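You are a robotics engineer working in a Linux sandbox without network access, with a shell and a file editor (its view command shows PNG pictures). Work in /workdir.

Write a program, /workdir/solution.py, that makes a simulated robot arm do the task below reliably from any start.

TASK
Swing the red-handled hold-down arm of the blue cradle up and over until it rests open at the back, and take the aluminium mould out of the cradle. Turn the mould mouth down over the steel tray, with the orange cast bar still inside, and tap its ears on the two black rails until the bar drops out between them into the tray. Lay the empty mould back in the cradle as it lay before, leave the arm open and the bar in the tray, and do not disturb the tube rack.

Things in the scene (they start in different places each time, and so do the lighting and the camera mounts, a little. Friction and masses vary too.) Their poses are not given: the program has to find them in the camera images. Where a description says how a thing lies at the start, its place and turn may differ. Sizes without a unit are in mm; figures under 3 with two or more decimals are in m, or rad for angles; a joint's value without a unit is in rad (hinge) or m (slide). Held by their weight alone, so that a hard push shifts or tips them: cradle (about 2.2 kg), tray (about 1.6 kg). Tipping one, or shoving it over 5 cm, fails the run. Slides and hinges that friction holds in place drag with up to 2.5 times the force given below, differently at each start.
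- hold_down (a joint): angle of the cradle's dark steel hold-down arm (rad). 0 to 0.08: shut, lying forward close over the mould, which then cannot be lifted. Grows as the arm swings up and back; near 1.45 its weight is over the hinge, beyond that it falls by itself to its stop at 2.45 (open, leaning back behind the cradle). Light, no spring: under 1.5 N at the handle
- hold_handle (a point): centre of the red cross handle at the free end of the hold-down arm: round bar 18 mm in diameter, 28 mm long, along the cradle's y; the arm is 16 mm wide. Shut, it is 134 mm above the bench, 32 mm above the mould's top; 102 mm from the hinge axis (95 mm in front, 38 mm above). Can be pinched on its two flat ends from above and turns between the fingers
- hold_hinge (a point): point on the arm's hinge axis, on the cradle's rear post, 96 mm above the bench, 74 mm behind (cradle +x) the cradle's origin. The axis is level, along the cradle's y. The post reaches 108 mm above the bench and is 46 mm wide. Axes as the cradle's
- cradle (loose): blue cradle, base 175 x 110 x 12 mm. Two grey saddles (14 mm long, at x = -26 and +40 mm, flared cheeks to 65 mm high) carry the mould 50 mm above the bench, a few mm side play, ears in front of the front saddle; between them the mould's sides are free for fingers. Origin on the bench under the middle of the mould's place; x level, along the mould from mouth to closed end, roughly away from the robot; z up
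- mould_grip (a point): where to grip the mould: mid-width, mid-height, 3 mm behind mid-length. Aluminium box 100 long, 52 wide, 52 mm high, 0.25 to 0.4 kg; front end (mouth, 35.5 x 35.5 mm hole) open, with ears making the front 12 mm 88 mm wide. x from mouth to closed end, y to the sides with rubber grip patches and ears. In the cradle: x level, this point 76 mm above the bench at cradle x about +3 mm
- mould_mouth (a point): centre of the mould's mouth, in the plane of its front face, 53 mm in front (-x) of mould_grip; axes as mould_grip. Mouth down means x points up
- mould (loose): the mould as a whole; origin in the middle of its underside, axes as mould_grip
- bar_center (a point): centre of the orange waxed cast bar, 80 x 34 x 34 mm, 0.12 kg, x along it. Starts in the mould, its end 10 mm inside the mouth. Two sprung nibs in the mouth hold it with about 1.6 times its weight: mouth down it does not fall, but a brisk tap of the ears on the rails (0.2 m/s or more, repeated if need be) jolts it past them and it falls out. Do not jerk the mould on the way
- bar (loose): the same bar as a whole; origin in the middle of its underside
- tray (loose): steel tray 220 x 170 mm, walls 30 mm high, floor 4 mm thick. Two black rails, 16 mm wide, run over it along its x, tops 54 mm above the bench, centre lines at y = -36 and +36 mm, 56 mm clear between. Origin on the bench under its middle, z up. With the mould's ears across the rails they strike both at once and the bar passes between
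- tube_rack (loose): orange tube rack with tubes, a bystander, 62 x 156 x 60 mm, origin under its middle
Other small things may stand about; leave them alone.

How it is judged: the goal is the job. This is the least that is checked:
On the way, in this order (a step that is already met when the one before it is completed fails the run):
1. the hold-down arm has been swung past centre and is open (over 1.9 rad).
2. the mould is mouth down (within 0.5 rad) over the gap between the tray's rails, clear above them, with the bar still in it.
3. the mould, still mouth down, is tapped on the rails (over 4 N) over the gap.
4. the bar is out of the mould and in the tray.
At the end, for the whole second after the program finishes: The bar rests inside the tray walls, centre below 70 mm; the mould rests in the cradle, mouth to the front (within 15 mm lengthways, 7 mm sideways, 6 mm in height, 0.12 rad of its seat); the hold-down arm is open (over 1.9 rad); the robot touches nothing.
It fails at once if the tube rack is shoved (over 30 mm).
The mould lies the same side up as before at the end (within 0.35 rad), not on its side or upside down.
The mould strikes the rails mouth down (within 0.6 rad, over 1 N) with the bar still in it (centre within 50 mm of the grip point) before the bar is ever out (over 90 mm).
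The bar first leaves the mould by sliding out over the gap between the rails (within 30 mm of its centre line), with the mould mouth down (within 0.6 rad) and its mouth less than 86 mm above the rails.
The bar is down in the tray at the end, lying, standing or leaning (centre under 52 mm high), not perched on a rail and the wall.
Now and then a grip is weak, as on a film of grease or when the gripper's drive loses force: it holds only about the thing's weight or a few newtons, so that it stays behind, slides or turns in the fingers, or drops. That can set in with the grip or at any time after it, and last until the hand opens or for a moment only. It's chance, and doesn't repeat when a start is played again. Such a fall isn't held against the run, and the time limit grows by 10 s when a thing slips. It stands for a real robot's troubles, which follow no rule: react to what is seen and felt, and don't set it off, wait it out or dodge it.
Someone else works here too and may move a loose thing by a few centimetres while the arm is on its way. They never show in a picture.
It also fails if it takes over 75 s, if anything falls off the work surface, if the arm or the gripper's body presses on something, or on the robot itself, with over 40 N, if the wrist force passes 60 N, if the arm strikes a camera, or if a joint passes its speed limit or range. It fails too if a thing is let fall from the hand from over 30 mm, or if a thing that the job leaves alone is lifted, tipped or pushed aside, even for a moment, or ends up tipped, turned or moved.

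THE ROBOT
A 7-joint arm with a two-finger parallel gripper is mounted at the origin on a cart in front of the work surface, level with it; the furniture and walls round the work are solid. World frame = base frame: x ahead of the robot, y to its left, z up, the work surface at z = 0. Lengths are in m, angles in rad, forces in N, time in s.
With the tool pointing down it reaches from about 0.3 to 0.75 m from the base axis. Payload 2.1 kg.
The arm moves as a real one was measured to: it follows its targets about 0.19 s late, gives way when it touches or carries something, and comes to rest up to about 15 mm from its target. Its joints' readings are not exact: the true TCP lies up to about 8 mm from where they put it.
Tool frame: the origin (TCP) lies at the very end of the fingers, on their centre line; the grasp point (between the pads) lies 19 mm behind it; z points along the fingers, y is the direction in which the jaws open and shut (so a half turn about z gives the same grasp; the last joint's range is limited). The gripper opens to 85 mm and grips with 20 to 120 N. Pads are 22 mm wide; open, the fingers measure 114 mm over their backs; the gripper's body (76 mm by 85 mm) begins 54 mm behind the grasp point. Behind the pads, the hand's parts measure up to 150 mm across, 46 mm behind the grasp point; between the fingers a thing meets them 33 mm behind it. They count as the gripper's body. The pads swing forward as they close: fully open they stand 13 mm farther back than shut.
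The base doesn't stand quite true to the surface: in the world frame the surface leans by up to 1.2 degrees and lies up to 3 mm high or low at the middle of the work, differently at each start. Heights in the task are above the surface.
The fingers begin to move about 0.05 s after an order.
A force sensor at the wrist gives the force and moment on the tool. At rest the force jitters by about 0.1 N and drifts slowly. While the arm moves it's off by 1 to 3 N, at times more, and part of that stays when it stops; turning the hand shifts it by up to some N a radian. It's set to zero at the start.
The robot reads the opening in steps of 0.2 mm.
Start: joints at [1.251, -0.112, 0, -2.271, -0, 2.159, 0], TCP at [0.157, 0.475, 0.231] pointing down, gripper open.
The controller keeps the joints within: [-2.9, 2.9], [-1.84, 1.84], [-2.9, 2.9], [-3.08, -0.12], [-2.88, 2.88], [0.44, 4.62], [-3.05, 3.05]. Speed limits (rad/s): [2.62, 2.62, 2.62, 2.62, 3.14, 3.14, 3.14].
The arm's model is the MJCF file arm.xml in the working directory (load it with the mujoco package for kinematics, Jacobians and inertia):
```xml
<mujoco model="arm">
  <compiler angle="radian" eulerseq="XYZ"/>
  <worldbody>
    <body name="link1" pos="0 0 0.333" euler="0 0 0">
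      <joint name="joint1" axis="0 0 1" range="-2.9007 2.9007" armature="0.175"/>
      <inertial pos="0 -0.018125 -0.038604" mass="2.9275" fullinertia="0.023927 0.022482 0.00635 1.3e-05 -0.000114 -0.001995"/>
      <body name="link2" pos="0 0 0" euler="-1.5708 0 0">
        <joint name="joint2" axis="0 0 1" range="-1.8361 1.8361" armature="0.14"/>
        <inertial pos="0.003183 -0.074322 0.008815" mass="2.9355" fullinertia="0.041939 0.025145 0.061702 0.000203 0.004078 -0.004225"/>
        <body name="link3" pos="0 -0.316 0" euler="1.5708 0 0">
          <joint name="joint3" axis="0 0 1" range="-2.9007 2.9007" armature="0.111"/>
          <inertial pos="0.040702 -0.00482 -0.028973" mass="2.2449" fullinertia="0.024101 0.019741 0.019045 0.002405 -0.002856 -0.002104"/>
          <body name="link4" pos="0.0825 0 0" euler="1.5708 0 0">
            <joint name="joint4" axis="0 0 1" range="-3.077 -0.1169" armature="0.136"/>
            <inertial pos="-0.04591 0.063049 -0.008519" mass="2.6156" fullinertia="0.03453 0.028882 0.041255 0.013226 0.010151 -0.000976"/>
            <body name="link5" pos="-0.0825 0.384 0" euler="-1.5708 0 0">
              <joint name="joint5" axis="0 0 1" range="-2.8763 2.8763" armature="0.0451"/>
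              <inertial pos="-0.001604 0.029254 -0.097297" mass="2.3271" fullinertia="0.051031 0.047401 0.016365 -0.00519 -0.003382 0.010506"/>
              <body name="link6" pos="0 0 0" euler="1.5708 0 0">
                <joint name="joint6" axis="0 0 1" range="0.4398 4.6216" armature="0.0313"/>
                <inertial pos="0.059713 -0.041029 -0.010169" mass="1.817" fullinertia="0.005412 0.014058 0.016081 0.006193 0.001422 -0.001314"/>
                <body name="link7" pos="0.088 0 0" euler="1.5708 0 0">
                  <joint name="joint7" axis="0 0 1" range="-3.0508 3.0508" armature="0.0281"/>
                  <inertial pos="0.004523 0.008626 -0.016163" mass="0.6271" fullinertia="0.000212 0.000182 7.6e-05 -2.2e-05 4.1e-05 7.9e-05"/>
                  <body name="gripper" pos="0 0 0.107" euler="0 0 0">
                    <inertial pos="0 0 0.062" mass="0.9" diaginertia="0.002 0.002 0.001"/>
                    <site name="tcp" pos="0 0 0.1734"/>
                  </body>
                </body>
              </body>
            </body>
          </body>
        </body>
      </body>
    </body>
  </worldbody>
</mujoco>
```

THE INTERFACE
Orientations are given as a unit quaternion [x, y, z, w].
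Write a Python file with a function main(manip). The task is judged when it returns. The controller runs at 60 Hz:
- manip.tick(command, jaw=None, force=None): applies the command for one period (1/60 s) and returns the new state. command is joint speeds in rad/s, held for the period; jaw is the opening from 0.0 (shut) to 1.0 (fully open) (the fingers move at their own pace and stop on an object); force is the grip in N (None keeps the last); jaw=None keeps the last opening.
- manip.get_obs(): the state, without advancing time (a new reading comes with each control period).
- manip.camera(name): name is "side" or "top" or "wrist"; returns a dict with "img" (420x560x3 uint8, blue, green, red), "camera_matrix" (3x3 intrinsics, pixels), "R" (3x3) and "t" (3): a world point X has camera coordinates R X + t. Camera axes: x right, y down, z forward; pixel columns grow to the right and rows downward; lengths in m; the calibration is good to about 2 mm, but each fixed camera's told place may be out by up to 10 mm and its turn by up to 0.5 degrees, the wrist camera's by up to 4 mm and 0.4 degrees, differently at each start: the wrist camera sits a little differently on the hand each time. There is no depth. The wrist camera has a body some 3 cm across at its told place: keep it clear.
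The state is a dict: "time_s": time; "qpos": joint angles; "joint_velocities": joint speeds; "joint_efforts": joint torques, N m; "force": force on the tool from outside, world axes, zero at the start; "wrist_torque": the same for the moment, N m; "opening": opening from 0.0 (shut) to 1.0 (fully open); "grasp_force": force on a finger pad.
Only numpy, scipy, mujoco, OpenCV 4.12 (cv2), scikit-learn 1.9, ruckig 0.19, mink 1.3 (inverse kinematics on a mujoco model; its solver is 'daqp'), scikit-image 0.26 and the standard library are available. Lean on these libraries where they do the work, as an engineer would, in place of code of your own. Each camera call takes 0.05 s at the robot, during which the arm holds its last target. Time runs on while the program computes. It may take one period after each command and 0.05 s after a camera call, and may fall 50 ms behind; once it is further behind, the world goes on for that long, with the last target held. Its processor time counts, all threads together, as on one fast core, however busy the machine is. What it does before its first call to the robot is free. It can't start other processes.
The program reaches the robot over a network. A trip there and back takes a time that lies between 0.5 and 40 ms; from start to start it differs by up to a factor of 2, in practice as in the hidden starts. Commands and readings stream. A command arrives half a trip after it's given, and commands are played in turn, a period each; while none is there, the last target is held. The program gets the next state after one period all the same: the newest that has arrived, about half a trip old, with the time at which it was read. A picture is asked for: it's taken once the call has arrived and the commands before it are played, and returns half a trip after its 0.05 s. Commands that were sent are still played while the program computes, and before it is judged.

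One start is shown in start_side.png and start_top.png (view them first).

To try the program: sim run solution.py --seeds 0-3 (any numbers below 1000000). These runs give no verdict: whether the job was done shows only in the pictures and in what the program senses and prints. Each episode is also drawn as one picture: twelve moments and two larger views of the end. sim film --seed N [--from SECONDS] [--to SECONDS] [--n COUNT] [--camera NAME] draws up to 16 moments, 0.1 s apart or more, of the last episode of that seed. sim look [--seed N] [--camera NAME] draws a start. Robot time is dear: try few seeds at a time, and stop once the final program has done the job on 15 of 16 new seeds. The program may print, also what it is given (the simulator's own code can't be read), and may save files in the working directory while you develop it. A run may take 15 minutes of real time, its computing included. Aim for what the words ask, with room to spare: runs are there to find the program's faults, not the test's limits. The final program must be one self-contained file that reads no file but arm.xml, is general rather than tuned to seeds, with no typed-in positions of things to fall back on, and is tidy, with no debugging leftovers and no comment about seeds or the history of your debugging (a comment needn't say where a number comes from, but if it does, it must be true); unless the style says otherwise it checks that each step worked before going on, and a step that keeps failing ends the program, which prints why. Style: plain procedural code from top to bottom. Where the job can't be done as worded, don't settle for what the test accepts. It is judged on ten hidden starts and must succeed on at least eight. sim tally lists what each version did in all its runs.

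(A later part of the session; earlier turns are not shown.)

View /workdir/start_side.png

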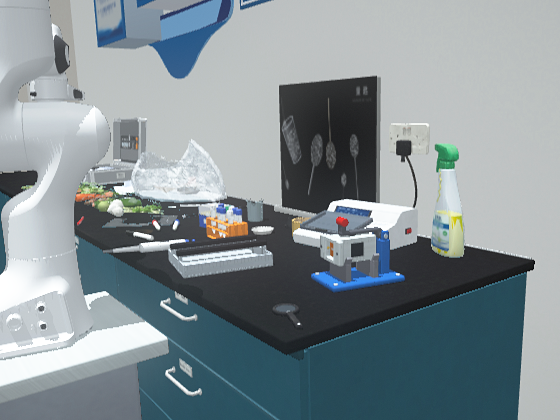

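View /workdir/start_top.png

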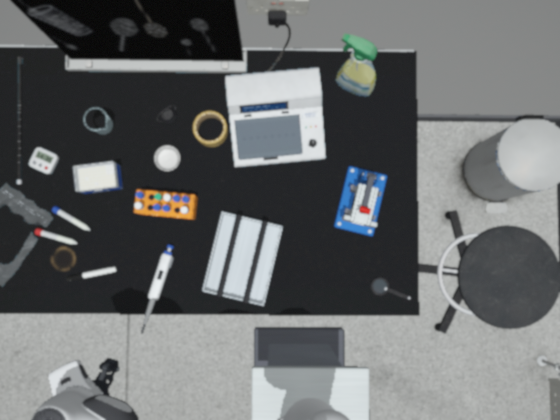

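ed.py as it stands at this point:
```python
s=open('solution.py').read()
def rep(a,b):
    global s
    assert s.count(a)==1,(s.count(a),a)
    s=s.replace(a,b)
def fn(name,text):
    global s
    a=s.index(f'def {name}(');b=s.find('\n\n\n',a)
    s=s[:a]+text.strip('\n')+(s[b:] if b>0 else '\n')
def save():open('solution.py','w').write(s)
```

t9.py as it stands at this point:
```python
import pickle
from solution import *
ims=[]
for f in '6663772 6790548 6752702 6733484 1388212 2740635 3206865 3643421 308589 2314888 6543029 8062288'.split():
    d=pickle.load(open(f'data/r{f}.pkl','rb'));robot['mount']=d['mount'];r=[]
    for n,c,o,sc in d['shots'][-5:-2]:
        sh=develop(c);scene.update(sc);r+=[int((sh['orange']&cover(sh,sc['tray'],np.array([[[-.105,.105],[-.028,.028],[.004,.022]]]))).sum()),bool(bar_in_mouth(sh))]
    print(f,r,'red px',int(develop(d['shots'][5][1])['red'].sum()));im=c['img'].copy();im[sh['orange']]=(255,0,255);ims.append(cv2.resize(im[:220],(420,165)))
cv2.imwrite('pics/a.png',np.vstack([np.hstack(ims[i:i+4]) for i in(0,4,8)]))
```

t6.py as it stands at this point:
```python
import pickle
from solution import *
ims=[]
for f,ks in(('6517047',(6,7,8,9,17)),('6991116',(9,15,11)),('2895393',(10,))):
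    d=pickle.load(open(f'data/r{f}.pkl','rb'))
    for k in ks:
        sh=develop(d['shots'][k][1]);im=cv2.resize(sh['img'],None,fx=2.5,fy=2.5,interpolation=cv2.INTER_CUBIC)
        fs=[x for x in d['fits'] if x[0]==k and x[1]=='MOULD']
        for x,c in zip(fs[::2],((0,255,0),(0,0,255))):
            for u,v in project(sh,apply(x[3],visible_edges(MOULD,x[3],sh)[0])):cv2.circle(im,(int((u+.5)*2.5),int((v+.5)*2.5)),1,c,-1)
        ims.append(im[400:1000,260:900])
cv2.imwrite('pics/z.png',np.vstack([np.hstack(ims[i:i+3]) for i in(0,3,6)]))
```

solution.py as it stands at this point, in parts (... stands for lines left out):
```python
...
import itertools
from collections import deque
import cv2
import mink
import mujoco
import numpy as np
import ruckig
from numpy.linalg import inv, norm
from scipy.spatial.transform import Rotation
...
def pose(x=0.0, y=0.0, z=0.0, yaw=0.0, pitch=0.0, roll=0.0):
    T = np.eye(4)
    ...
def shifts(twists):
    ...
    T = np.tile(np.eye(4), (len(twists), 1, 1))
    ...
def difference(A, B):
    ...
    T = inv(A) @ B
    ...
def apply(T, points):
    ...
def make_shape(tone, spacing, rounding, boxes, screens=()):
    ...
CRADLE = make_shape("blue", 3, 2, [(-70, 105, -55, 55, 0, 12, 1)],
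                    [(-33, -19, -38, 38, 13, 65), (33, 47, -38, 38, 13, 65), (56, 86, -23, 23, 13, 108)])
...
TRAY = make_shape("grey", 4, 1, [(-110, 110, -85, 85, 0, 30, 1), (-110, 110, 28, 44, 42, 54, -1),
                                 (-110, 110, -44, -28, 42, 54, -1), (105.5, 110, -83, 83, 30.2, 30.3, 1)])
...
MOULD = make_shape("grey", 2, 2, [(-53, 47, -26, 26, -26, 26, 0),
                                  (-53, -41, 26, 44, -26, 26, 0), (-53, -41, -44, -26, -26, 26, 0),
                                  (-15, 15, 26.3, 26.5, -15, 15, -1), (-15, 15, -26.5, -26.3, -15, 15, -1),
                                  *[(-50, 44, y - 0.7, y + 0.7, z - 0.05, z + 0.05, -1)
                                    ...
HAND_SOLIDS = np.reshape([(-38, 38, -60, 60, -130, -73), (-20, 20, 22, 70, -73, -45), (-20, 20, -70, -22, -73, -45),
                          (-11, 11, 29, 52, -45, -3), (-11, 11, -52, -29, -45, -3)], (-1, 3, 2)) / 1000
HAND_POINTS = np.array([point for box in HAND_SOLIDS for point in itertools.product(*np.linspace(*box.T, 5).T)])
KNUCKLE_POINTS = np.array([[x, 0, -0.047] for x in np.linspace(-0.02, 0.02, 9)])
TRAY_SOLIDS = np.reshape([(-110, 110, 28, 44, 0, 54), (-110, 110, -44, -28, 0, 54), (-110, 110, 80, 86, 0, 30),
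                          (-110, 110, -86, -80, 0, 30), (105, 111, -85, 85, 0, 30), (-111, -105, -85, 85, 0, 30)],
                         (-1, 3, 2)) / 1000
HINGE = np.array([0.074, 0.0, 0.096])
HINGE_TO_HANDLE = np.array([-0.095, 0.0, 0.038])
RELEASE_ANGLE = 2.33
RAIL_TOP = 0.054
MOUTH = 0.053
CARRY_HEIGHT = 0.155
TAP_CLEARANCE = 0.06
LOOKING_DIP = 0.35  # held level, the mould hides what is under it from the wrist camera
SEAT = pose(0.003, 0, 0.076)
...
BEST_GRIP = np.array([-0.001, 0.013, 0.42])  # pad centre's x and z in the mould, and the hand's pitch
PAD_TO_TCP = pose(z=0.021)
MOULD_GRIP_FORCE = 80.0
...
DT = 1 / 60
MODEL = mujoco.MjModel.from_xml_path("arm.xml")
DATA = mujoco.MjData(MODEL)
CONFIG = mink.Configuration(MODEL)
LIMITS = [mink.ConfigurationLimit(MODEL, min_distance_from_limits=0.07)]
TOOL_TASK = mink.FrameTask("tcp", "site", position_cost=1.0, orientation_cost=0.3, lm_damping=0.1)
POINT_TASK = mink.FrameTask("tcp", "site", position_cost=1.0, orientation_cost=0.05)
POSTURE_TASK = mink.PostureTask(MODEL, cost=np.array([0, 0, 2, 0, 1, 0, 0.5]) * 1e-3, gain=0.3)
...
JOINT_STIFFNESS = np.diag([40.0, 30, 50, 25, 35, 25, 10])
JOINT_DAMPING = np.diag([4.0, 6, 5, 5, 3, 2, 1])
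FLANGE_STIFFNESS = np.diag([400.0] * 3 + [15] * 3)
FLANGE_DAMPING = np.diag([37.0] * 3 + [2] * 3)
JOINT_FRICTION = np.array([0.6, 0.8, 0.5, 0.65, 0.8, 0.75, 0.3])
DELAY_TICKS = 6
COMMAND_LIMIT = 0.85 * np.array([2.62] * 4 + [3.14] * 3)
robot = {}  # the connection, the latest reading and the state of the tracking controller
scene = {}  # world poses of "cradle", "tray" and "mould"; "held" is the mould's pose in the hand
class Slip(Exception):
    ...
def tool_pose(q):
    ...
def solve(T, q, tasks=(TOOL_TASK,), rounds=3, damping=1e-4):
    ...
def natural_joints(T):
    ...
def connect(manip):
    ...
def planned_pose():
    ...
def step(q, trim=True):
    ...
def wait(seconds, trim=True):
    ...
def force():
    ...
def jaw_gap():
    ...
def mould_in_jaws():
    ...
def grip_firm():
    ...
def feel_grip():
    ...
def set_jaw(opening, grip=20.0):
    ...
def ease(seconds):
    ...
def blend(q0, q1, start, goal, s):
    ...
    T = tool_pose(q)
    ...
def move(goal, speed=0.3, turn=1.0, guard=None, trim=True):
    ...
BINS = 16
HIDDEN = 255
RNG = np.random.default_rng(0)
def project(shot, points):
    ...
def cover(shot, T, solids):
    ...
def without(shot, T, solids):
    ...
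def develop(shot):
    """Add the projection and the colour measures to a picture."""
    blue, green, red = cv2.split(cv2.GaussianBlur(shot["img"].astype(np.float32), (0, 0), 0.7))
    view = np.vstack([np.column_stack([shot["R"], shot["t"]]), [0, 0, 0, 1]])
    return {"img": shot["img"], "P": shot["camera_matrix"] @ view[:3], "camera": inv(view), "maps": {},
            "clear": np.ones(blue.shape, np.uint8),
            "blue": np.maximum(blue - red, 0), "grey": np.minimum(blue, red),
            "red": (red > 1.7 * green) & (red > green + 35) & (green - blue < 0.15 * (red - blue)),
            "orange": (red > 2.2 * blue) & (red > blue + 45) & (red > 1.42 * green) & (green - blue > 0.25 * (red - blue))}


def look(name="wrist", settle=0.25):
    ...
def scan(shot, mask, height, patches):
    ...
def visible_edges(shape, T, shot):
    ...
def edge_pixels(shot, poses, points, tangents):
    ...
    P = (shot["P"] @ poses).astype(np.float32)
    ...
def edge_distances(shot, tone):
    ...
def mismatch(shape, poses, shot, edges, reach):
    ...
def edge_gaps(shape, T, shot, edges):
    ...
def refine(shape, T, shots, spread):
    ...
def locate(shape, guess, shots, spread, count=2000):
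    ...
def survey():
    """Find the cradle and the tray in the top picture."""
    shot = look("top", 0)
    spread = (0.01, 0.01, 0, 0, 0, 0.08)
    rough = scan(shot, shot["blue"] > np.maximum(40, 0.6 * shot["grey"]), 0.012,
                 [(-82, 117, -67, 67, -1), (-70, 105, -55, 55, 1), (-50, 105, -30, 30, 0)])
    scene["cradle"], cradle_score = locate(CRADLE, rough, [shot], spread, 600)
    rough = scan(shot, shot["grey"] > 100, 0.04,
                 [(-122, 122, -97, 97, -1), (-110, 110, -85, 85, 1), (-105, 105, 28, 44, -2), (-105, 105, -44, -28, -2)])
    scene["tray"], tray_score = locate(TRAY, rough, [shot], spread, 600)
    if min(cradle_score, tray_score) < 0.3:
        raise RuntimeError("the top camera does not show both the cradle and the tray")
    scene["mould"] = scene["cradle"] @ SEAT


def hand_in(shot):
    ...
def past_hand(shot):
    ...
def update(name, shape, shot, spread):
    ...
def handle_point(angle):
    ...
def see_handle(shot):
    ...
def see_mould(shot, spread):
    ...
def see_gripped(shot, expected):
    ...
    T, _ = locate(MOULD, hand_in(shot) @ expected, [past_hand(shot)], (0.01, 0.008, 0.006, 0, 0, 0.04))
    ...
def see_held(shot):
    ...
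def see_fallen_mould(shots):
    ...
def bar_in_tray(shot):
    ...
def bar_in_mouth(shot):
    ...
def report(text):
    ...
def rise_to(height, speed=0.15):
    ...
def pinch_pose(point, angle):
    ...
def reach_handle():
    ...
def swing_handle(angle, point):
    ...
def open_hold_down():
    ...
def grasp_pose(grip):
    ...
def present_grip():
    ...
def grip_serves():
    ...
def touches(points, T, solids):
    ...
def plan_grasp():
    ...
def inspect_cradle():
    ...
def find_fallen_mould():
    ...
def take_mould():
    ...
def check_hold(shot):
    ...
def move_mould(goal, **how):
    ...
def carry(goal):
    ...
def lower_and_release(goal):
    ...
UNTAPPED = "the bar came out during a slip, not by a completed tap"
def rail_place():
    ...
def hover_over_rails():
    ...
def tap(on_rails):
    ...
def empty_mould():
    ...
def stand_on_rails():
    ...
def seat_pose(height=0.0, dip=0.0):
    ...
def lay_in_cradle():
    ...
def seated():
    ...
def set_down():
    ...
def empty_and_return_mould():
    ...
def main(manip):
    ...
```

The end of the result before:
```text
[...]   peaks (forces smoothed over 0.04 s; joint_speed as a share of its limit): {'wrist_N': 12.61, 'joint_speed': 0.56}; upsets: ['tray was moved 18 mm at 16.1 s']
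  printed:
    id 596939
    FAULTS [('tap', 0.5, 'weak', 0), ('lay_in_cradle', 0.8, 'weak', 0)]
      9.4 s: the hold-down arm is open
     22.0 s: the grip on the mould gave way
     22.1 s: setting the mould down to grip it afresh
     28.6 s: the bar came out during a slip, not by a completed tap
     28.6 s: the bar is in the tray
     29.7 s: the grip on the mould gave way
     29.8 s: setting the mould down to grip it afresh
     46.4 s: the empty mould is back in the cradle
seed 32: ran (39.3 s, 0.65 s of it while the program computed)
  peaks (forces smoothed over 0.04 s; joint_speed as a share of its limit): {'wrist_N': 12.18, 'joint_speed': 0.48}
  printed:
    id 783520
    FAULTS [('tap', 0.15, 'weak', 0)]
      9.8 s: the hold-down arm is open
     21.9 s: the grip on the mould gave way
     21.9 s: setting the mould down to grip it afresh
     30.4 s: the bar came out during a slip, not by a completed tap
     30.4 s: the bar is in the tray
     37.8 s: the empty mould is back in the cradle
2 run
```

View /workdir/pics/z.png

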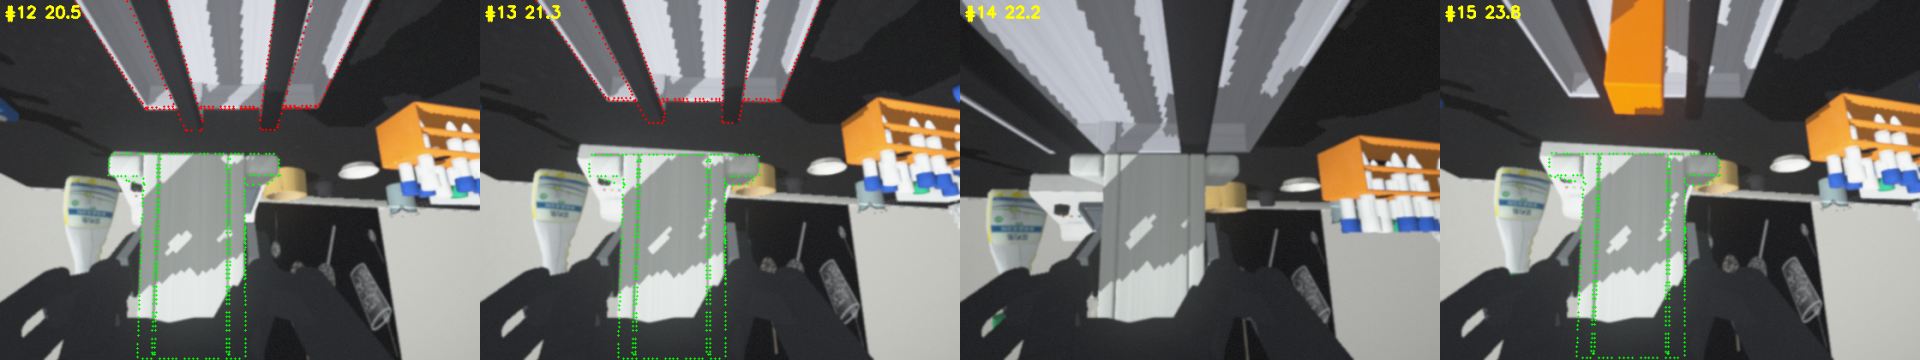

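```bash
cd /workdir; python3 - <<'E'
import pickle
from solution import *
for f in('783520','8621063'):
    d=pickle.load(open(f'data/r{f}.pkl','rb'));robot['mount']=d['mount']
    for n,c,o,sc in d['shots'][12:21]:
        sh=develop(c);scene.update(sc);print(f,round(o['time_s'],1),round(hand_in(sh)[2,3],3),round(o['opening'],2),bar_in_tray(sh))
E
awk 'length>120{print FILENAME": "FNR}' solution.py; sed -n '45,110p' solution.py; sed -n '/^def take_mould/,$p' solution.py
```

```text
783520 17.4 0.155 0.6 False
783520 20.7 0.163 0.6 False
783520 21.4 0.165 0.6 False
783520 21.9 0.156 0.6 False
783520 22.6 0.163 0.6 False
783520 26.3 0.161 1.0 True
783520 27.6 0.099 1.0 True
783520 28.4 0.099 0.59 True
783520 29.0 0.111 0.59 True
8621063 17.1 0.149 0.6 False
8621063 20.5 0.159 0.6 False
8621063 21.3 0.159 0.6 False
8621063 21.8 0.134 0.6 False
8621063 22.8 0.159 0.6 False
8621063 26.4 0.157 1.0 True
8621063 27.8 0.095 1.0 True
8621063 28.5 0.095 0.59 True
8621063 29.1 0.108 0.59 True
solution.py: 313
solution.py: 459
def apply(T, points):
    return np.asarray(points) @ T[:3, :3].T + T[:3, 3]


def make_shape(tone, spacing, rounding, boxes, screens=()):
    """Edge model of a thing from boxes (x0, x1, y0, y1, z0, z1 in mm, contrast).

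    Contrast is +1 or -1 if the box has more or less of the tone than its background, 0 if
    that is unknown. Screens are boxes that only hide edges. Rounding is the radius of the edges.
    """
    rows = []
    for *span, contrast in boxes:
        span = np.reshape(span, (3, 2))
        radius = min(rounding, np.ptp(span, axis=1).min() / 2) / 1000
        for along, i, j in itertools.product(range(3), (0, 1), (0, 1)):
            a, b = (along + 1) % 3, (along + 2) % 3
            count = max(1, round(np.ptp(span[along]) / spacing))
            for s in (np.arange(count) + 0.5) / count:
                point = np.zeros(3)
                point[[along, a, b]] = np.interp(s, (0, 1), span[along]), span[a, i], span[b, j]
                faces = np.eye(3)[a] * (2 * i - 1), np.eye(3)[b] * (2 * j - 1)
                rows.append([*point / 1000, *faces[0], *faces[1], radius, contrast])
    solids = np.reshape([box[:6] for box in (*boxes, *screens)], (-1, 3, 2)) / 1000
    rows = np.array(rows)
    owners = (np.abs(rows[:, None, :3] - solids.mean(2)) < np.ptp(solids, axis=2) / 2 + 1e-4).all(2).sum(1)
    return {"tone": tone, "edges": rows[owners == 1], "solids": solids[np.ptp(solids, axis=2).min(1) > 0.001]}


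CRADLE = make_shape("blue", 3, 2, [(-70, 105, -55, 55, 0, 12, 1)],
                    [(-33, -19, -38, 38, 13, 65), (33, 47, -38, 38, 13, 65), (56, 86, -23, 23, 13, 108)])
# Pan, rails, and the bright rim of the far wall.
TRAY = make_shape("grey", 4, 1, [(-110, 110, -85, 85, 0, 30, 1), (-110, 110, 28, 44, 42, 54, -1),
                                 (-110, 110, -44, -28, 42, 54, -1), (105.5, 110, -83, 83, 30.2, 30.3, 1)])
# Body, ears, grip patches, and the dark seams along the top and the underside.
MOULD = make_shape("grey", 2, 2, [(-53, 47, -26, 26, -26, 26, 0),
                                  (-53, -41, 26, 44, -26, 26, 0), (-53, -41, -44, -26, -26, 26, 0),
                                  (-15, 15, 26.3, 26.5, -15, 15, -1), (-15, 15, -26.5, -26.3, -15, 15, -1),
                                  *[(-50, 44, y - 0.7, y + 0.7, z - 0.05, z + 0.05, -1)
                                    for y in (-17.75, 17.75) for z in (-26.3, 26.3)]])
# Body, knuckles and fingers, in the tool frame.
HAND_SOLIDS = np.reshape([(-38, 38, -60, 60, -130, -73), (-20, 20, 22, 70, -73, -45), (-20, 20, -70, -22, -73, -45),
                          (-11, 11, 29, 52, -45, -3), (-11, 11, -52, -29, -45, -3)], (-1, 3, 2)) / 1000
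HAND_POINTS = np.array([point for box in HAND_SOLIDS for point in itertools.product(*np.linspace(*box.T, 5).T)])
KNUCKLE_POINTS = np.array([[x, 0, -0.047] for x in np.linspace(-0.02, 0.02, 9)])
TRAY_SOLIDS = np.reshape([(-110, 110, 28, 44, 0, 54), (-110, 110, -44, -28, 0, 54), (-110, 110, 80, 86, 0, 30),
                          (-110, 110, -86, -80, 0, 30), (105, 111, -85, 85, 0, 30), (-111, -105, -85, 85, 0, 30)],
                         (-1, 3, 2)) / 1000

HINGE = np.array([0.074, 0.0, 0.096])
HINGE_TO_HANDLE = np.array([-0.095, 0.0, 0.038])
RELEASE_ANGLE = 2.33
RAIL_TOP = 0.054
MOUTH = 0.053
CARRY_HEIGHT = 0.155
TAP_CLEARANCE = 0.06
LOOKING_DIP = 0.35  # held level, the mould hides what is under it from the wrist camera
SEAT = pose(0.003, 0, 0.076)
# The hand leans towards the closed end, so that wrist and camera stay high when the mouth is down.
BEST_GRIP = np.array([-0.001, 0.013, 0.42])  # pad centre's x and z in the mould, and the hand's pitch
PAD_TO_TCP = pose(z=0.021)
MOULD_GRIP_FORCE = 80.0

# ---------------------------------------------------------------- the arm

DT = 1 / 60
MODEL = mujoco.MjModel.from_xml_path("arm.xml")
def take_mould():
    """Grip the mould by its sides, wherever it lies, and lift it clear."""
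    for _ in range(5):
        above = pose(z=0.06) @ plan_grasp()[0]
        rise_to(above[2, 3])
        move(above, speed=0.2)
        shot = look()
        in_cradle = inv(scene["cradle"]) @ scene["mould"]
        if norm(difference(SEAT, in_cradle)[:3]) < 0.02:
            update("cradle", CRADLE, shot, (0.06, 0.06, 0.004, 0, 0, 0.3))
            scene["mould"] = scene["cradle"] @ in_cradle
        if see_mould(shot, (0.02, 0.02, 0.01, 0.1, 0.1, 0.1)) > 0.012:
            continue
        grasp, expected = plan_grasp()
        if not move(grasp, speed=0.06, guard=7):
            continue
        planned = scene["mould"]
        if see_mould(look(), (0.03, 0.02, 0.004, 0, 0, 0.15)) > 0.009:
            continue
        if scene["seat"] is None:
            scene["seat"] = SEAT @ pose(x=np.clip(difference(scene["cradle"] @ SEAT, planned)[0], -0.004, 0) - 0.003)
        set_jaw(0.0)
        if not mould_in_jaws():
            set_jaw(1.0)
            continue
        set_jaw(0.0, MOULD_GRIP_FORCE)
        see_gripped(look(settle=0), expected)
        robot.update(load=3.2 if scene["emptied"] else 4.4, expect_firm=True)
        move(pose(z=0.012) @ planned_pose(), speed=0.025, trim=False)
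        see_gripped(look(settle=0.1), expected)
        return
    raise RuntimeError("could not get a grip on the mould")


def check_hold(shot):
    feel_grip()
    see_held(shot)
    if robot["expect_firm"] and not grip_serves():
        raise Slip


def move_mould(goal, **how):
    return move(goal @ inv(scene["held"]), **how)


def carry(goal):
    """Lift the mould clear of things and take it gently to a pose in the air."""
    rise_to(planned_pose()[2, 3] + CARRY_HEIGHT - (planned_pose() @ scene["held"])[2, 3], speed=0.08)
    move_mould(goal, speed=0.2, turn=0.8)


def lower_and_release(goal):
    """Lower the mould until it is borne, then let go and lift the hand off. False if it met something early."""
    move_mould(pose(z=-0.007) @ goal, speed=0.04, guard=9, trim=False)
    wait(0.15, trim=False)
    scene["mould"] = tool_pose(robot["obs"]["qpos"]) @ scene["held"]
    if scene["mould"][2, 3] > goal[2, 3] + 0.01:
        return False
    robot["load"] = 0.0
    wait(0.15, trim=False)
    scene["held"] = None
    set_jaw(1.0)
    move(pose(z=0.06) @ planned_pose(), speed=0.1)
    return True


# ---------------------------------------------------------------- at the tray

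UNTAPPED = "the bar came out during a slip, not by a completed tap"


def rail_place():
    """The mould's pose on the rails, in the tray's frame.

    Close to the robot the wrist runs out of travel, so there it is farther along and leans a little.
    """
    tray = scene["tray"]
    along = np.clip(0.52 - tray[:2, 3] @ tray[:2, 0], -0.01, 0.055)
    if scene["emptied"]:
        along -= 0.06  # clear of the standing bar
    for lean in np.arange(0, 0.3, 0.03):
        place = pose(along, 0, RAIL_TOP + 0.026 * np.sin(lean), pitch=lean - np.pi / 2) @ pose(x=MOUTH)
        hand = place @ inv(scene["held"])
        if (hand @ inv(robot["mount"]))[2, 3] > RAIL_TOP + 0.04 and natural_joints(tray @ hand)[5] < 4.38:
            break
    return place


def hover_over_rails():
    """Hold the mould mouth down, centred over the gap. Returns its place on the rails and the last picture."""
    mould = planned_pose() @ scene["held"]
    if norm((mould - scene["tray"])[:2, 3]) > 0.1:
        carry(scene["tray"] @ pose(z=CARRY_HEIGHT, pitch=-max(LOOKING_DIP, np.arcsin(mould[2, 0]))))
        shot = look()
        check_hold(shot)
        update("tray", TRAY, shot, (0.07, 0.07, 0.005, 0, 0, 0.3))
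    place = rail_place()
    carry(pose(z=TAP_CLEARANCE) @ scene["tray"] @ place)
    for _ in range(6):
        shot = look(settle=0.35)
        check_hold(shot)
        moved = update("tray", TRAY, shot, (0.03, 0.07, 0.008, 0.02, 0, 0.3))
        error = difference(scene["tray"] @ place, hand_in(shot) @ scene["held"])
        if moved < 0.006 and abs(error[1]) < 0.003 and norm(error[3:]) < 0.06:
            return scene["tray"] @ place, shot
        if moved > 0.01:
            place = rail_place()
        move_mould(pose(z=TAP_CLEARANCE) @ scene["tray"] @ place, speed=0.05)
    raise RuntimeError("could not line the mould up with the rails")


def tap(on_rails):
    """Strike the rails with the ears at a steady speed and rest there while the bar falls. Returns the force."""
    start = planned_pose()
    order, stroke = ruckig.InputParameter(1), ruckig.Trajectory(1)
    order.target_position = [(start @ scene["held"] - on_rails)[2, 3] + 0.024]
    order.max_velocity, order.max_acceleration, order.min_acceleration, order.max_jerk = [0.3], [1.5], [-4.0], [40]
    ruckig.Ruckig(1).calculate(order, stroke)
    force0, peak = force(), 0.0
    for t in np.arange(DT, stroke.duration + 0.35, DT):
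        step(solve(pose(z=-stroke.at_time(min(t, stroke.duration))[0][0]) @ start, robot["path"][-1]), trim=False)
        feel_grip()
        peak = max(peak, force()[2] - force0[2])
    return peak


def empty_mould():
    """Tap until the bar is seen in the tray and clear of the mouth."""
    for attempt in range(5):
        on_rails, shot = hover_over_rails()
        dropped = bar_in_tray(shot)
        if not dropped or bar_in_mouth(shot):
            report(f"tapped the rails with {tap(on_rails):.0f} N")
            dropped = bar_in_tray(look(settle=0))
            move_mould(pose(z=TAP_CLEARANCE) @ on_rails, speed=0.07, trim=False)
            shot = look()
        elif attempt == 0:
            report(UNTAPPED)
        scene["emptied"] = (dropped or bar_in_tray(shot)) and not bar_in_mouth(shot)
        if scene["emptied"]:
            robot["load"] = 3.2
            report("the bar is in the tray")
            check_hold(shot)
            return
    raise RuntimeError("the bar would not come out")


def stand_on_rails():
    for _ in range(3):
        on_rails, shot = hover_over_rails()
        if not scene["emptied"] and bar_in_tray(shot) and not bar_in_mouth(shot):
            report(UNTAPPED)
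            scene["emptied"] = True
        elif lower_and_release(on_rails):
            return
    raise RuntimeError("could not stand the mould on the rails")


# ---------------------------------------------------------------- back at the cradle


def seat_pose(height=0.0, dip=0.0):
    """The held mould over its seat, its mouth dipped at least enough to keep the hand off the rear post."""
    return scene["cradle"] @ scene["seat"] @ pose(z=height, pitch=-max(dip, present_grip()[2] - 0.5))


def lay_in_cradle():
    """Find the cradle past the held mould, and set the mould on the saddles."""
    dip = LOOKING_DIP
    for _ in range(6):
        carry(pose(z=CARRY_HEIGHT - SEAT[2, 3]) @ seat_pose(dip=dip))
        shot = look()
        check_hold(shot)
        moved = update("cradle", CRADLE, shot, (0.06, 0.06, 0, 0, 0, 0.3))
        dip = LOOKING_DIP if np.isfinite(moved) else 0.8
        if moved > 0.012:
            continue
        if not move_mould(seat_pose(0.024), speed=0.06, guard=8):
            continue
        wait(0.3)
        if lower_and_release(seat_pose()):
            inspect_cradle()
            return
    raise RuntimeError("could not lay the mould in the cradle")


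def seated():
    error = difference(scene["cradle"] @ SEAT, scene["mould"])
    return (np.abs(error[:3]) < [0.011, 0.007, 0.005]).all() and norm(error[3:]) < 0.09


def set_down():
    """Put a badly held mould down, in the cradle or on the rails, to grip it afresh."""
    mould, pitch = tool_pose(robot["obs"]["qpos"]) @ scene["held"], present_grip()[2]
    off_seat = difference(scene["cradle"] @ SEAT, mould)
    over_rails = difference(scene["tray"], mould)[2] - RAIL_TOP - MOUTH
    if norm(off_seat[:2]) < 0.008 and off_seat[2] < 0.05 and lower_and_release(pose(z=-off_seat[2]) @ mould):
        inspect_cradle()
    elif mould[2, 0] > 0.9 and over_rails < 0.025 and lower_and_release(pose(z=-over_rails) @ mould):
        return
    elif pitch > 0.85 or (pitch > 0.2 and mould[2, 0] > 0.8):
        stand_on_rails()
    else:
        lay_in_cradle()


# ---------------------------------------------------------------- the job


def empty_and_return_mould():
    """Work through the mould's steps; after a slip, go on from wherever the mould is."""
    for _ in range(8):
        try:
            if scene["held"] is not None and not mould_in_jaws():
                report("the mould has left the fingers")
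                find_fallen_mould()
            if scene["held"] is None and not (scene["emptied"] and seated()):
                take_mould()
            if scene["held"] is not None:
                robot["expect_firm"] = False
                check_hold(look(settle=0.1))
                if grip_serves():
                    robot["expect_firm"] = True
                    if not scene["emptied"]:
                        empty_mould()
                    lay_in_cradle()
                else:
                    report("setting the mould down to grip it afresh")
                    set_down()
            if scene["emptied"] and seated():
                report("the empty mould is back in the cradle")
                return
        except Slip:
            report("the grip on the mould gave way")
    raise RuntimeError("the mould keeps slipping or will not seat")


def main(manip):
    connect(manip)
    try:
        survey()
        open_hold_down()
        inspect_cradle()
        empty_and_return_mould()
    except RuntimeError as reason:
        report(f"stopped: {reason}")
```

```bash
cd /workdir; python3 - <<'E'
from ed import *
rep('''"orange": (red > 2.2 * blue) & (red > blue + 45) & (red > 1.42 * green) & (green - blue > 0.25 * (red - blue))}''','''"orange": ((red > 2.2 * blue) & (red > blue + 45) & (red > 1.42 * green)
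                       & (green - blue > 0.25 * (red - blue)))}''')
rep('(-110, 110, -85, 85, 1), (-105, 105, 28, 44, -2)','(-110, 110, -85, 85, 1),\n                  (-105, 105, 28, 44, -2)')
rep('CRADLE = make_shape','# Base plate; the saddles and the post only hide it.\nCRADLE = make_shape')
rep('abs(error[1]) < 0.003 and','abs(error[1]) < 0.0035 and')
rep('MOULD_GRIP_FORCE = 80.0\n','MOULD_GRIP_FORCE = 80.0\nEMPTY_WEIGHT, FULL_WEIGHT = 3.2, 4.4\n')
rep('load=3.2 if scene["emptied"] else 4.4','load=EMPTY_WEIGHT if scene["emptied"] else FULL_WEIGHT');rep('robot["load"] = 3.2','robot["load"] = EMPTY_WEIGHT')
rep('''        if scene["seat"] is None:
''','''        if scene["seat"] is None:  # where it lies now, a little forward to keep the ears off the saddle
''')
save()
E
awk 'length>120{print FNR}' solution.py; sim run solution.py --seeds 100-115 | tee final.txt | grep -v "printed:"; sim tally | tail -8
```

```text
seed 100: ran (33.07 s, 0.42 s of it while the program computed)
  peaks (forces smoothed over 0.04 s; joint_speed as a share of its limit): {'wrist_N': 13.78, 'joint_speed': 0.48}
      9.5 s: the hold-down arm is open
     23.0 s: tapped the rails with 17 N
     24.5 s: the bar is in the tray
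     31.7 s: the empty mould is back in the cradle
seed 101: ran (32.37 s, 0.42 s of it while the program computed)
  peaks (forces smoothed over 0.04 s; joint_speed as a share of its limit): {'wrist_N': 12.4, 'joint_speed': 0.49}
      9.3 s: the hold-down arm is open
     22.4 s: tapped the rails with 19 N
     23.9 s: the bar is in the tray
     31.0 s: the empty mould is back in the cradle
seed 102: ran (32.52 s, 0.47 s of it while the program computed)
  peaks (forces smoothed over 0.04 s; joint_speed as a share of its limit): {'wrist_N': 14.35, 'joint_speed': 0.49}; upsets: ['tray was moved 26 mm at 16.3 s']
      9.2 s: the hold-down arm is open
     22.4 s: tapped the rails with 12 N
     23.9 s: the bar is in the tray
     31.1 s: the empty mould is back in the cradle
seed 103: ran (33.75 s, 0.47 s of it while the program computed)
  peaks (forces smoothed over 0.04 s; joint_speed as a share of its limit): {'wrist_N': 12.83, 'joint_speed': 0.5}; upsets: ['tray was moved 18 mm at 1.7 s']
     10.3 s: the hold-down arm is open
     23.6 s: tapped the rails with 14 N
     25.1 s: the bar is in the tray
     32.3 s: the empty mould is back in the cradle
seed 104: ran (32.67 s, 0.44 s of it while the program computed)
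  peaks (forces smoothed over 0.04 s; joint_speed as a share of its limit): {'wrist_N': 12.46, 'joint_speed': 0.48}
      9.5 s: the hold-down arm is open
     22.7 s: tapped the rails with 21 N
     24.2 s: the bar is in the tray
     31.3 s: the empty mould is back in the cradle
seed 105: ran (32.12 s, 0.43 s of it while the program computed)
  peaks (forces smoothed over 0.04 s; joint_speed as a share of its limit): {'wrist_N': 13.5, 'joint_speed': 0.48}; upsets: ['tray was moved 29 mm at 16.5 s']
      9.5 s: the hold-down arm is open
     22.3 s: tapped the rails with 21 N
     23.8 s: the bar is in the tray
     30.7 s: the empty mould is back in the cradle
seed 106: ran (32.25 s, 0.45 s of it while the program computed)
  peaks (forces smoothed over 0.04 s; joint_speed as a share of its limit): {'wrist_N': 14.41, 'joint_speed': 0.5}
      9.8 s: the hold-down arm is open
     22.4 s: tapped the rails with 20 N
     23.9 s: the bar is in the tray
     30.9 s: the empty mould is back in the cradle
seed 107: ran (32.55 s, 0.35 s of it while the program computed)
  peaks (forces smoothed over 0.04 s; joint_speed as a share of its limit): {'wrist_N': 15.78, 'joint_speed': 0.48}
      9.3 s: the hold-down arm is open
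     22.6 s: tapped the rails with 17 N
     24.1 s: the bar is in the tray
     31.1 s: the empty mould is back in the cradle
seed 108: ran (32.06 s, 0.33 s of it while the program computed)
  peaks (forces smoothed over 0.04 s; joint_speed as a share of its limit): {'wrist_N': 13.41, 'joint_speed': 0.49}; upsets: ['tray was moved 27 mm at 16.0 s']
      9.3 s: the hold-down arm is open
     22.0 s: tapped the rails with 17 N
     23.5 s: the bar is in the tray
     30.7 s: the empty mould is back in the cradle
seed 109: ran (31.9 s, 0.43 s of it while the program computed)
  peaks (forces smoothed over 0.04 s; joint_speed as a share of its limit): {'wrist_N': 12.61, 'joint_speed': 0.5}
      9.7 s: the hold-down arm is open
     22.0 s: tapped the rails with 14 N
     23.5 s: the bar is in the tray
     30.5 s: the empty mould is back in the cradle
seed 110: ran (32.29 s, 0.42 s of it while the program computed)
  peaks (forces smoothed over 0.04 s; joint_speed as a share of its limit): {'wrist_N': 12.27, 'joint_speed': 0.48}
      9.9 s: the hold-down arm is open
     22.4 s: tapped the rails with 20 N
     23.9 s: the bar is in the tray
     30.9 s: the empty mould is back in the cradle
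seed 111: ran (32.02 s, 0.35 s of it while the program computed)
  peaks (forces smoothed over 0.04 s; joint_speed as a share of its limit): {'wrist_N': 13.97, 'joint_speed': 0.48}
      9.3 s: the hold-down arm is open
     22.0 s: tapped the rails with 19 N
     23.5 s: the bar is in the tray
     30.6 s: the empty mould is back in the cradle
seed 112: ran (32.28 s, 0.33 s of it while the program computed)
  peaks (forces smoothed over 0.04 s; joint_speed as a share of its limit): {'wrist_N': 11.71, 'joint_speed': 0.48}
      9.4 s: the hold-down arm is open
     22.1 s: tapped the rails with 18 N
     23.6 s: the bar is in the tray
     30.9 s: the empty mould is back in the cradle
seed 113: ran (31.87 s, 0.33 s of it while the program computed)
  peaks (forces smoothed over 0.04 s; joint_speed as a share of its limit): {'wrist_N': 12.98, 'joint_speed': 0.48}
      9.4 s: the hold-down arm is open
     21.9 s: tapped the rails with 19 N
     23.4 s: the bar is in the tray
     30.5 s: the empty mould is back in the cradle
seed 114: ran (32.94 s, 0.39 s of it while the program computed)
  peaks (forces smoothed over 0.04 s; joint_speed as a share of its limit): {'wrist_N': 8.52, 'joint_speed': 0.5}
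     10.3 s: the hold-down arm is open
     22.8 s: tapped the rails with 14 N
     24.3 s: the bar is in the tray
     31.5 s: the empty mould is back in the cradle
seed 115: ran (37.74 s, 0.41 s of it while the program computed)
  peaks (forces smoothed over 0.04 s; joint_speed as a share of its limit): {'wrist_N': 13.01, 'joint_speed': 0.52}
      9.6 s: the hold-down arm is open
     14.3 s: the grip on the mould gave way
     14.4 s: setting the mould down to grip it afresh
     27.9 s: tapped the rails with 15 N
     29.4 s: the bar is in the tray
     36.4 s: the empty mould is back in the cradle
seed 100 drawn, picture: /workdir/pics/film_68_100.png
seed 101 drawn, picture: /workdir/pics/film_68_101.png
seed 102 drawn, picture: /workdir/pics/film_68_102.png
seed 103 drawn, picture: /workdir/pics/film_68_103.png
seed 104 drawn, picture: /workdir/pics/film_68_104.png
seed 105 drawn, picture: /workdir/pics/film_68_105.png
seed 106 drawn, picture: /workdir/pics/film_68_106.png
seed 107 drawn, picture: /workdir/pics/film_68_107.png
seed 108 drawn, picture: /workdir/pics/film_68_108.png
seed 109 drawn, picture: /workdir/pics/film_68_109.png
seed 110 drawn, picture: /workdir/pics/film_68_110.png
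seed 111 drawn, picture: /workdir/pics/film_68_111.png
seed 112 drawn, picture: /workdir/pics/film_68_112.png
seed 113 drawn, picture: /workdir/pics/film_68_113.png
seed 114 drawn, picture: /workdir/pics/film_68_114.png
seed 115 drawn, picture: /workdir/pics/film_68_115.png
16 run
version 5, dev.py: 3 runs, on seeds 2-4; peak wrist force 14 N, highest fall 10 mm, largest shift of a thing to be left alone 0 mm
version 6, dev.py: 4 runs, on seeds 5-8; peak wrist force 13 N, highest fall 77 mm, largest shift of a thing to be left alone 0 mm
version 7, dev.py: 1 runs, on seeds 8; peak wrist force 8 N, highest fall 40 mm, largest shift of a thing to be left alone 0 mm
version 8, dev.py: 13 runs, on seeds 1,9-20; peak wrist force 16 N, highest fall 15 mm, largest shift of a thing to be left alone 0 mm
version 9, dev.py: 8 runs, on seeds 20-27; peak wrist force 15 N, highest fall 67 mm, largest shift of a thing to be left alone 0 mm
version 10, dev.py: 4 runs, on seeds 28-31; peak wrist force 14 N, highest fall 42 mm, largest shift of a thing to be left alone 0 mm
version 11, dev.py: 2 runs, on seeds 31-32; peak wrist force 13 N, highest fall 14 mm, largest shift of a thing to be left alone 0 mm
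version 12, solution.py as it stands: 16 runs, on seeds 100-115; peak wrist force 16 N, highest fall 16 mm, largest shift of a thing to be left alone 0 mm
```

```bash
cd /workdir; python3 -c "
import cv2,numpy as np
ims=[]
for s in range(100,116):
    a=cv2.imread(f'pics/film_68_{s}.png')[675:];im=np.hstack([cv2.resize(a,(347,260),interpolation=cv2.INTER_AREA),a[90:350,770:1070]]);cv2.putText(im,str(s),(4,18),0,.6,(0,255,255),2);ims.append(im)
ims+=[ims[0]*0]*2
cv2.imwrite('pics/z.png',np.vstack([np.hstack(ims[i:i+3]) for i in range(0,18,3)]))"
```

View /workdir/pics/z.png

View /workdir/pics/film_68_115.png

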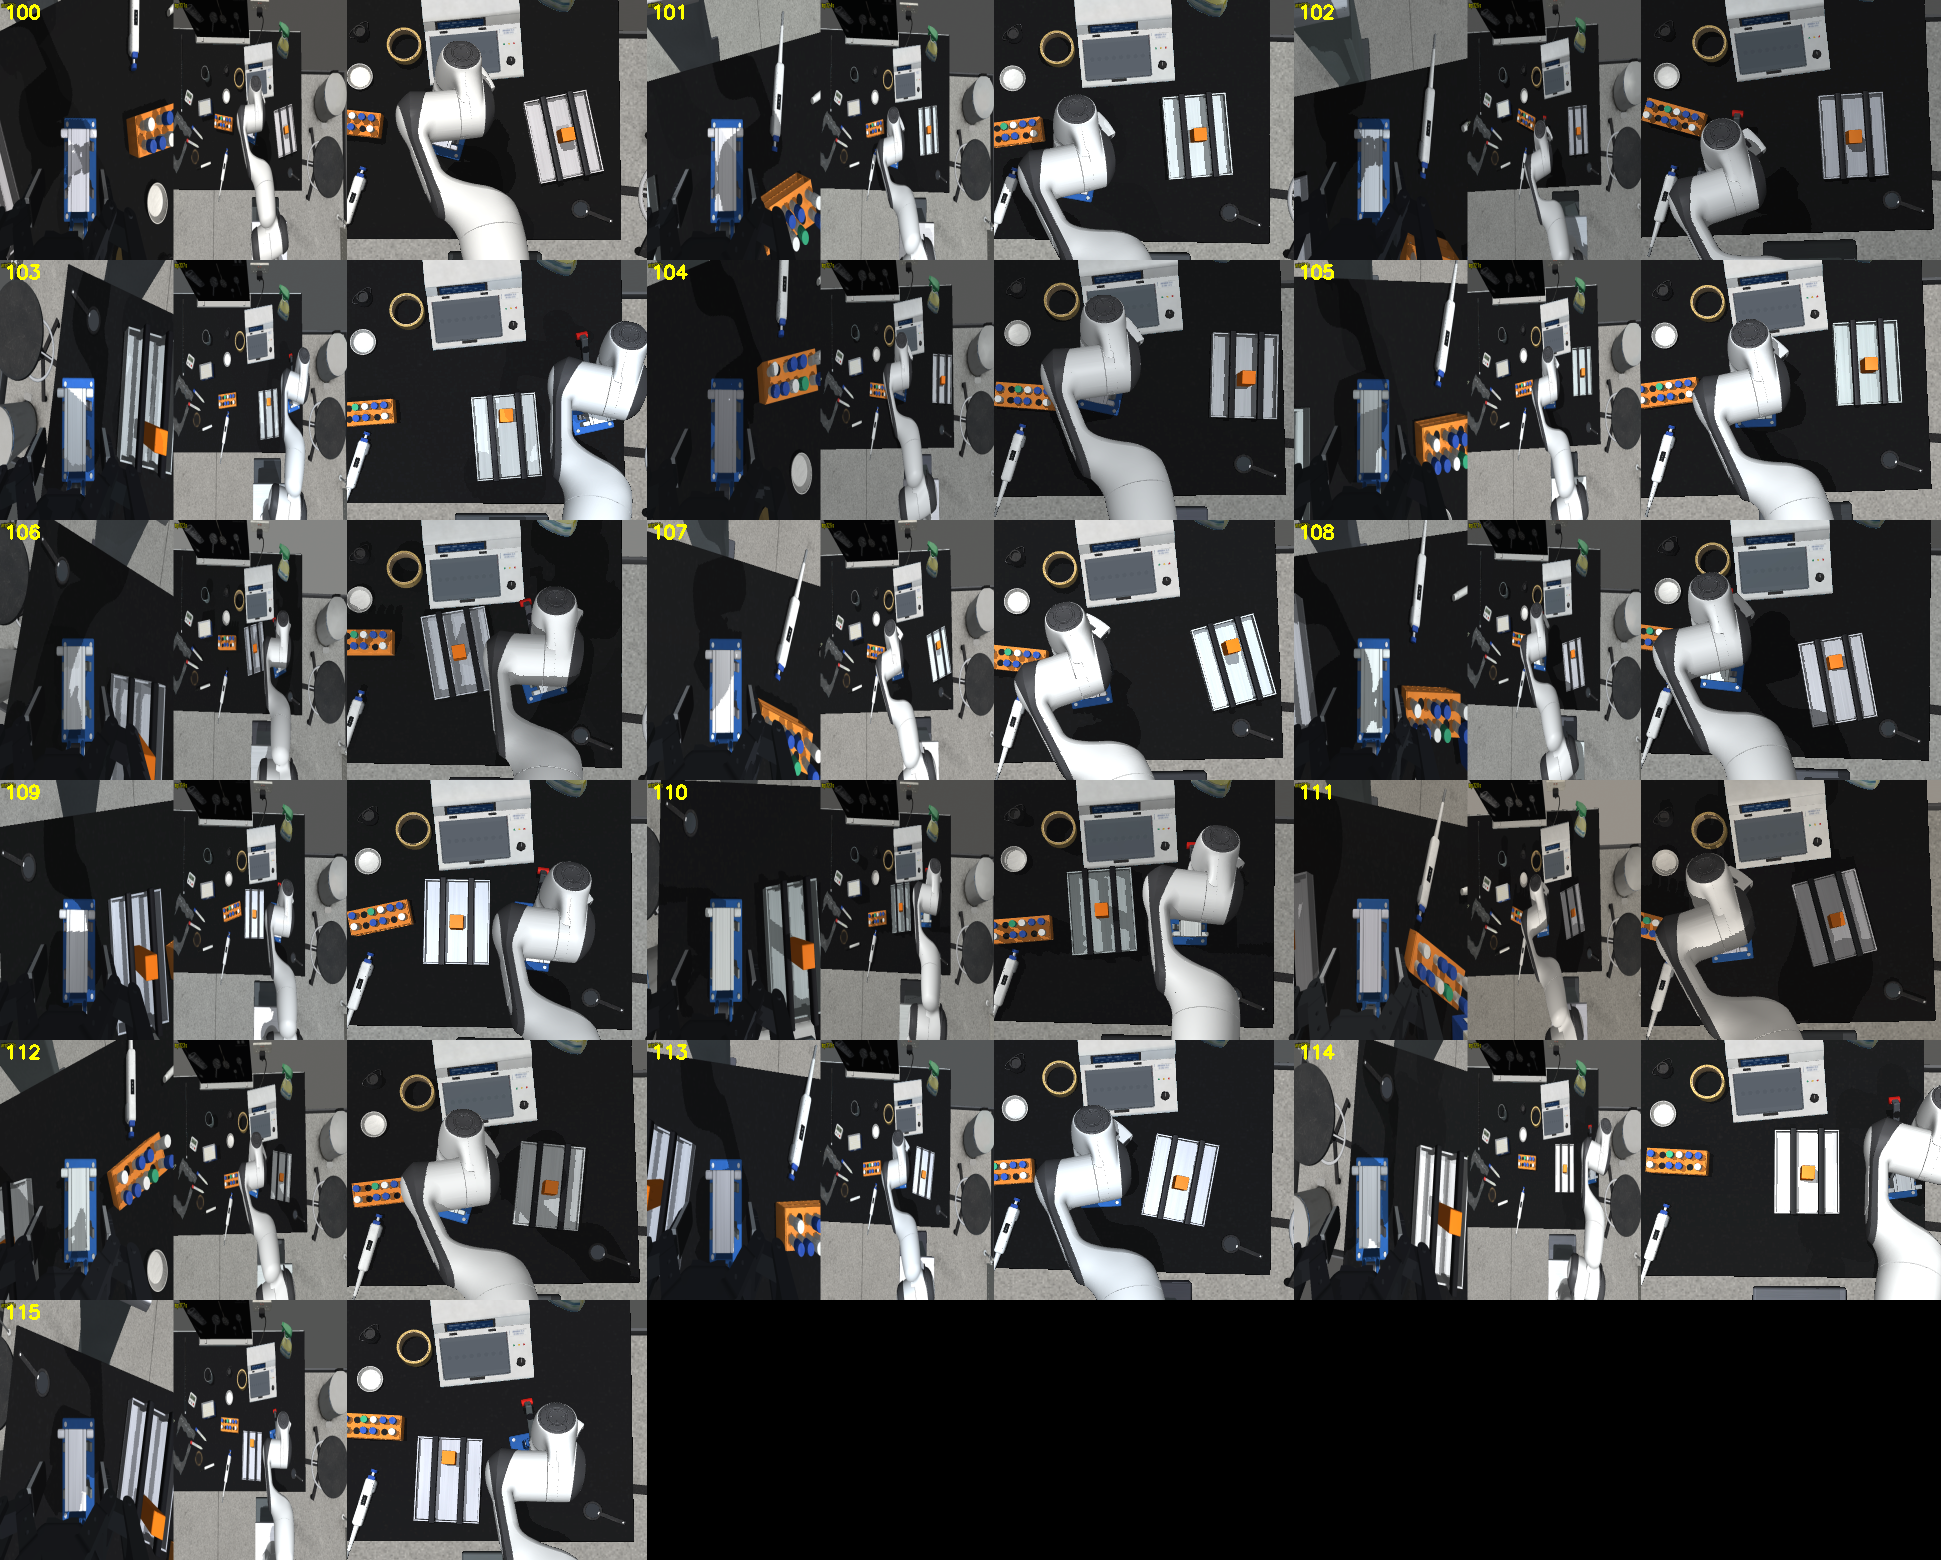

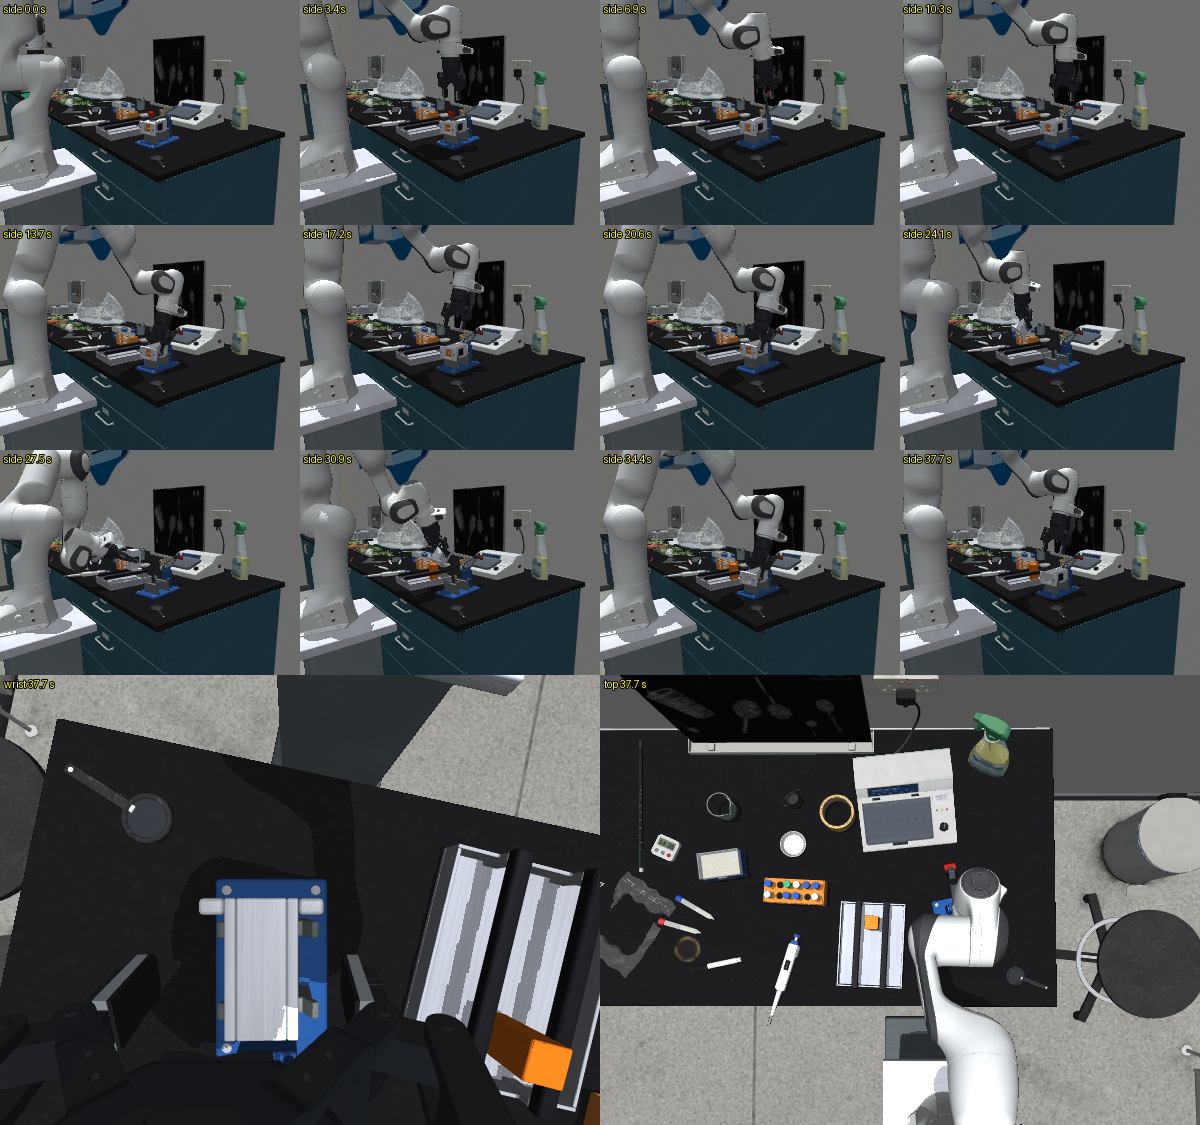

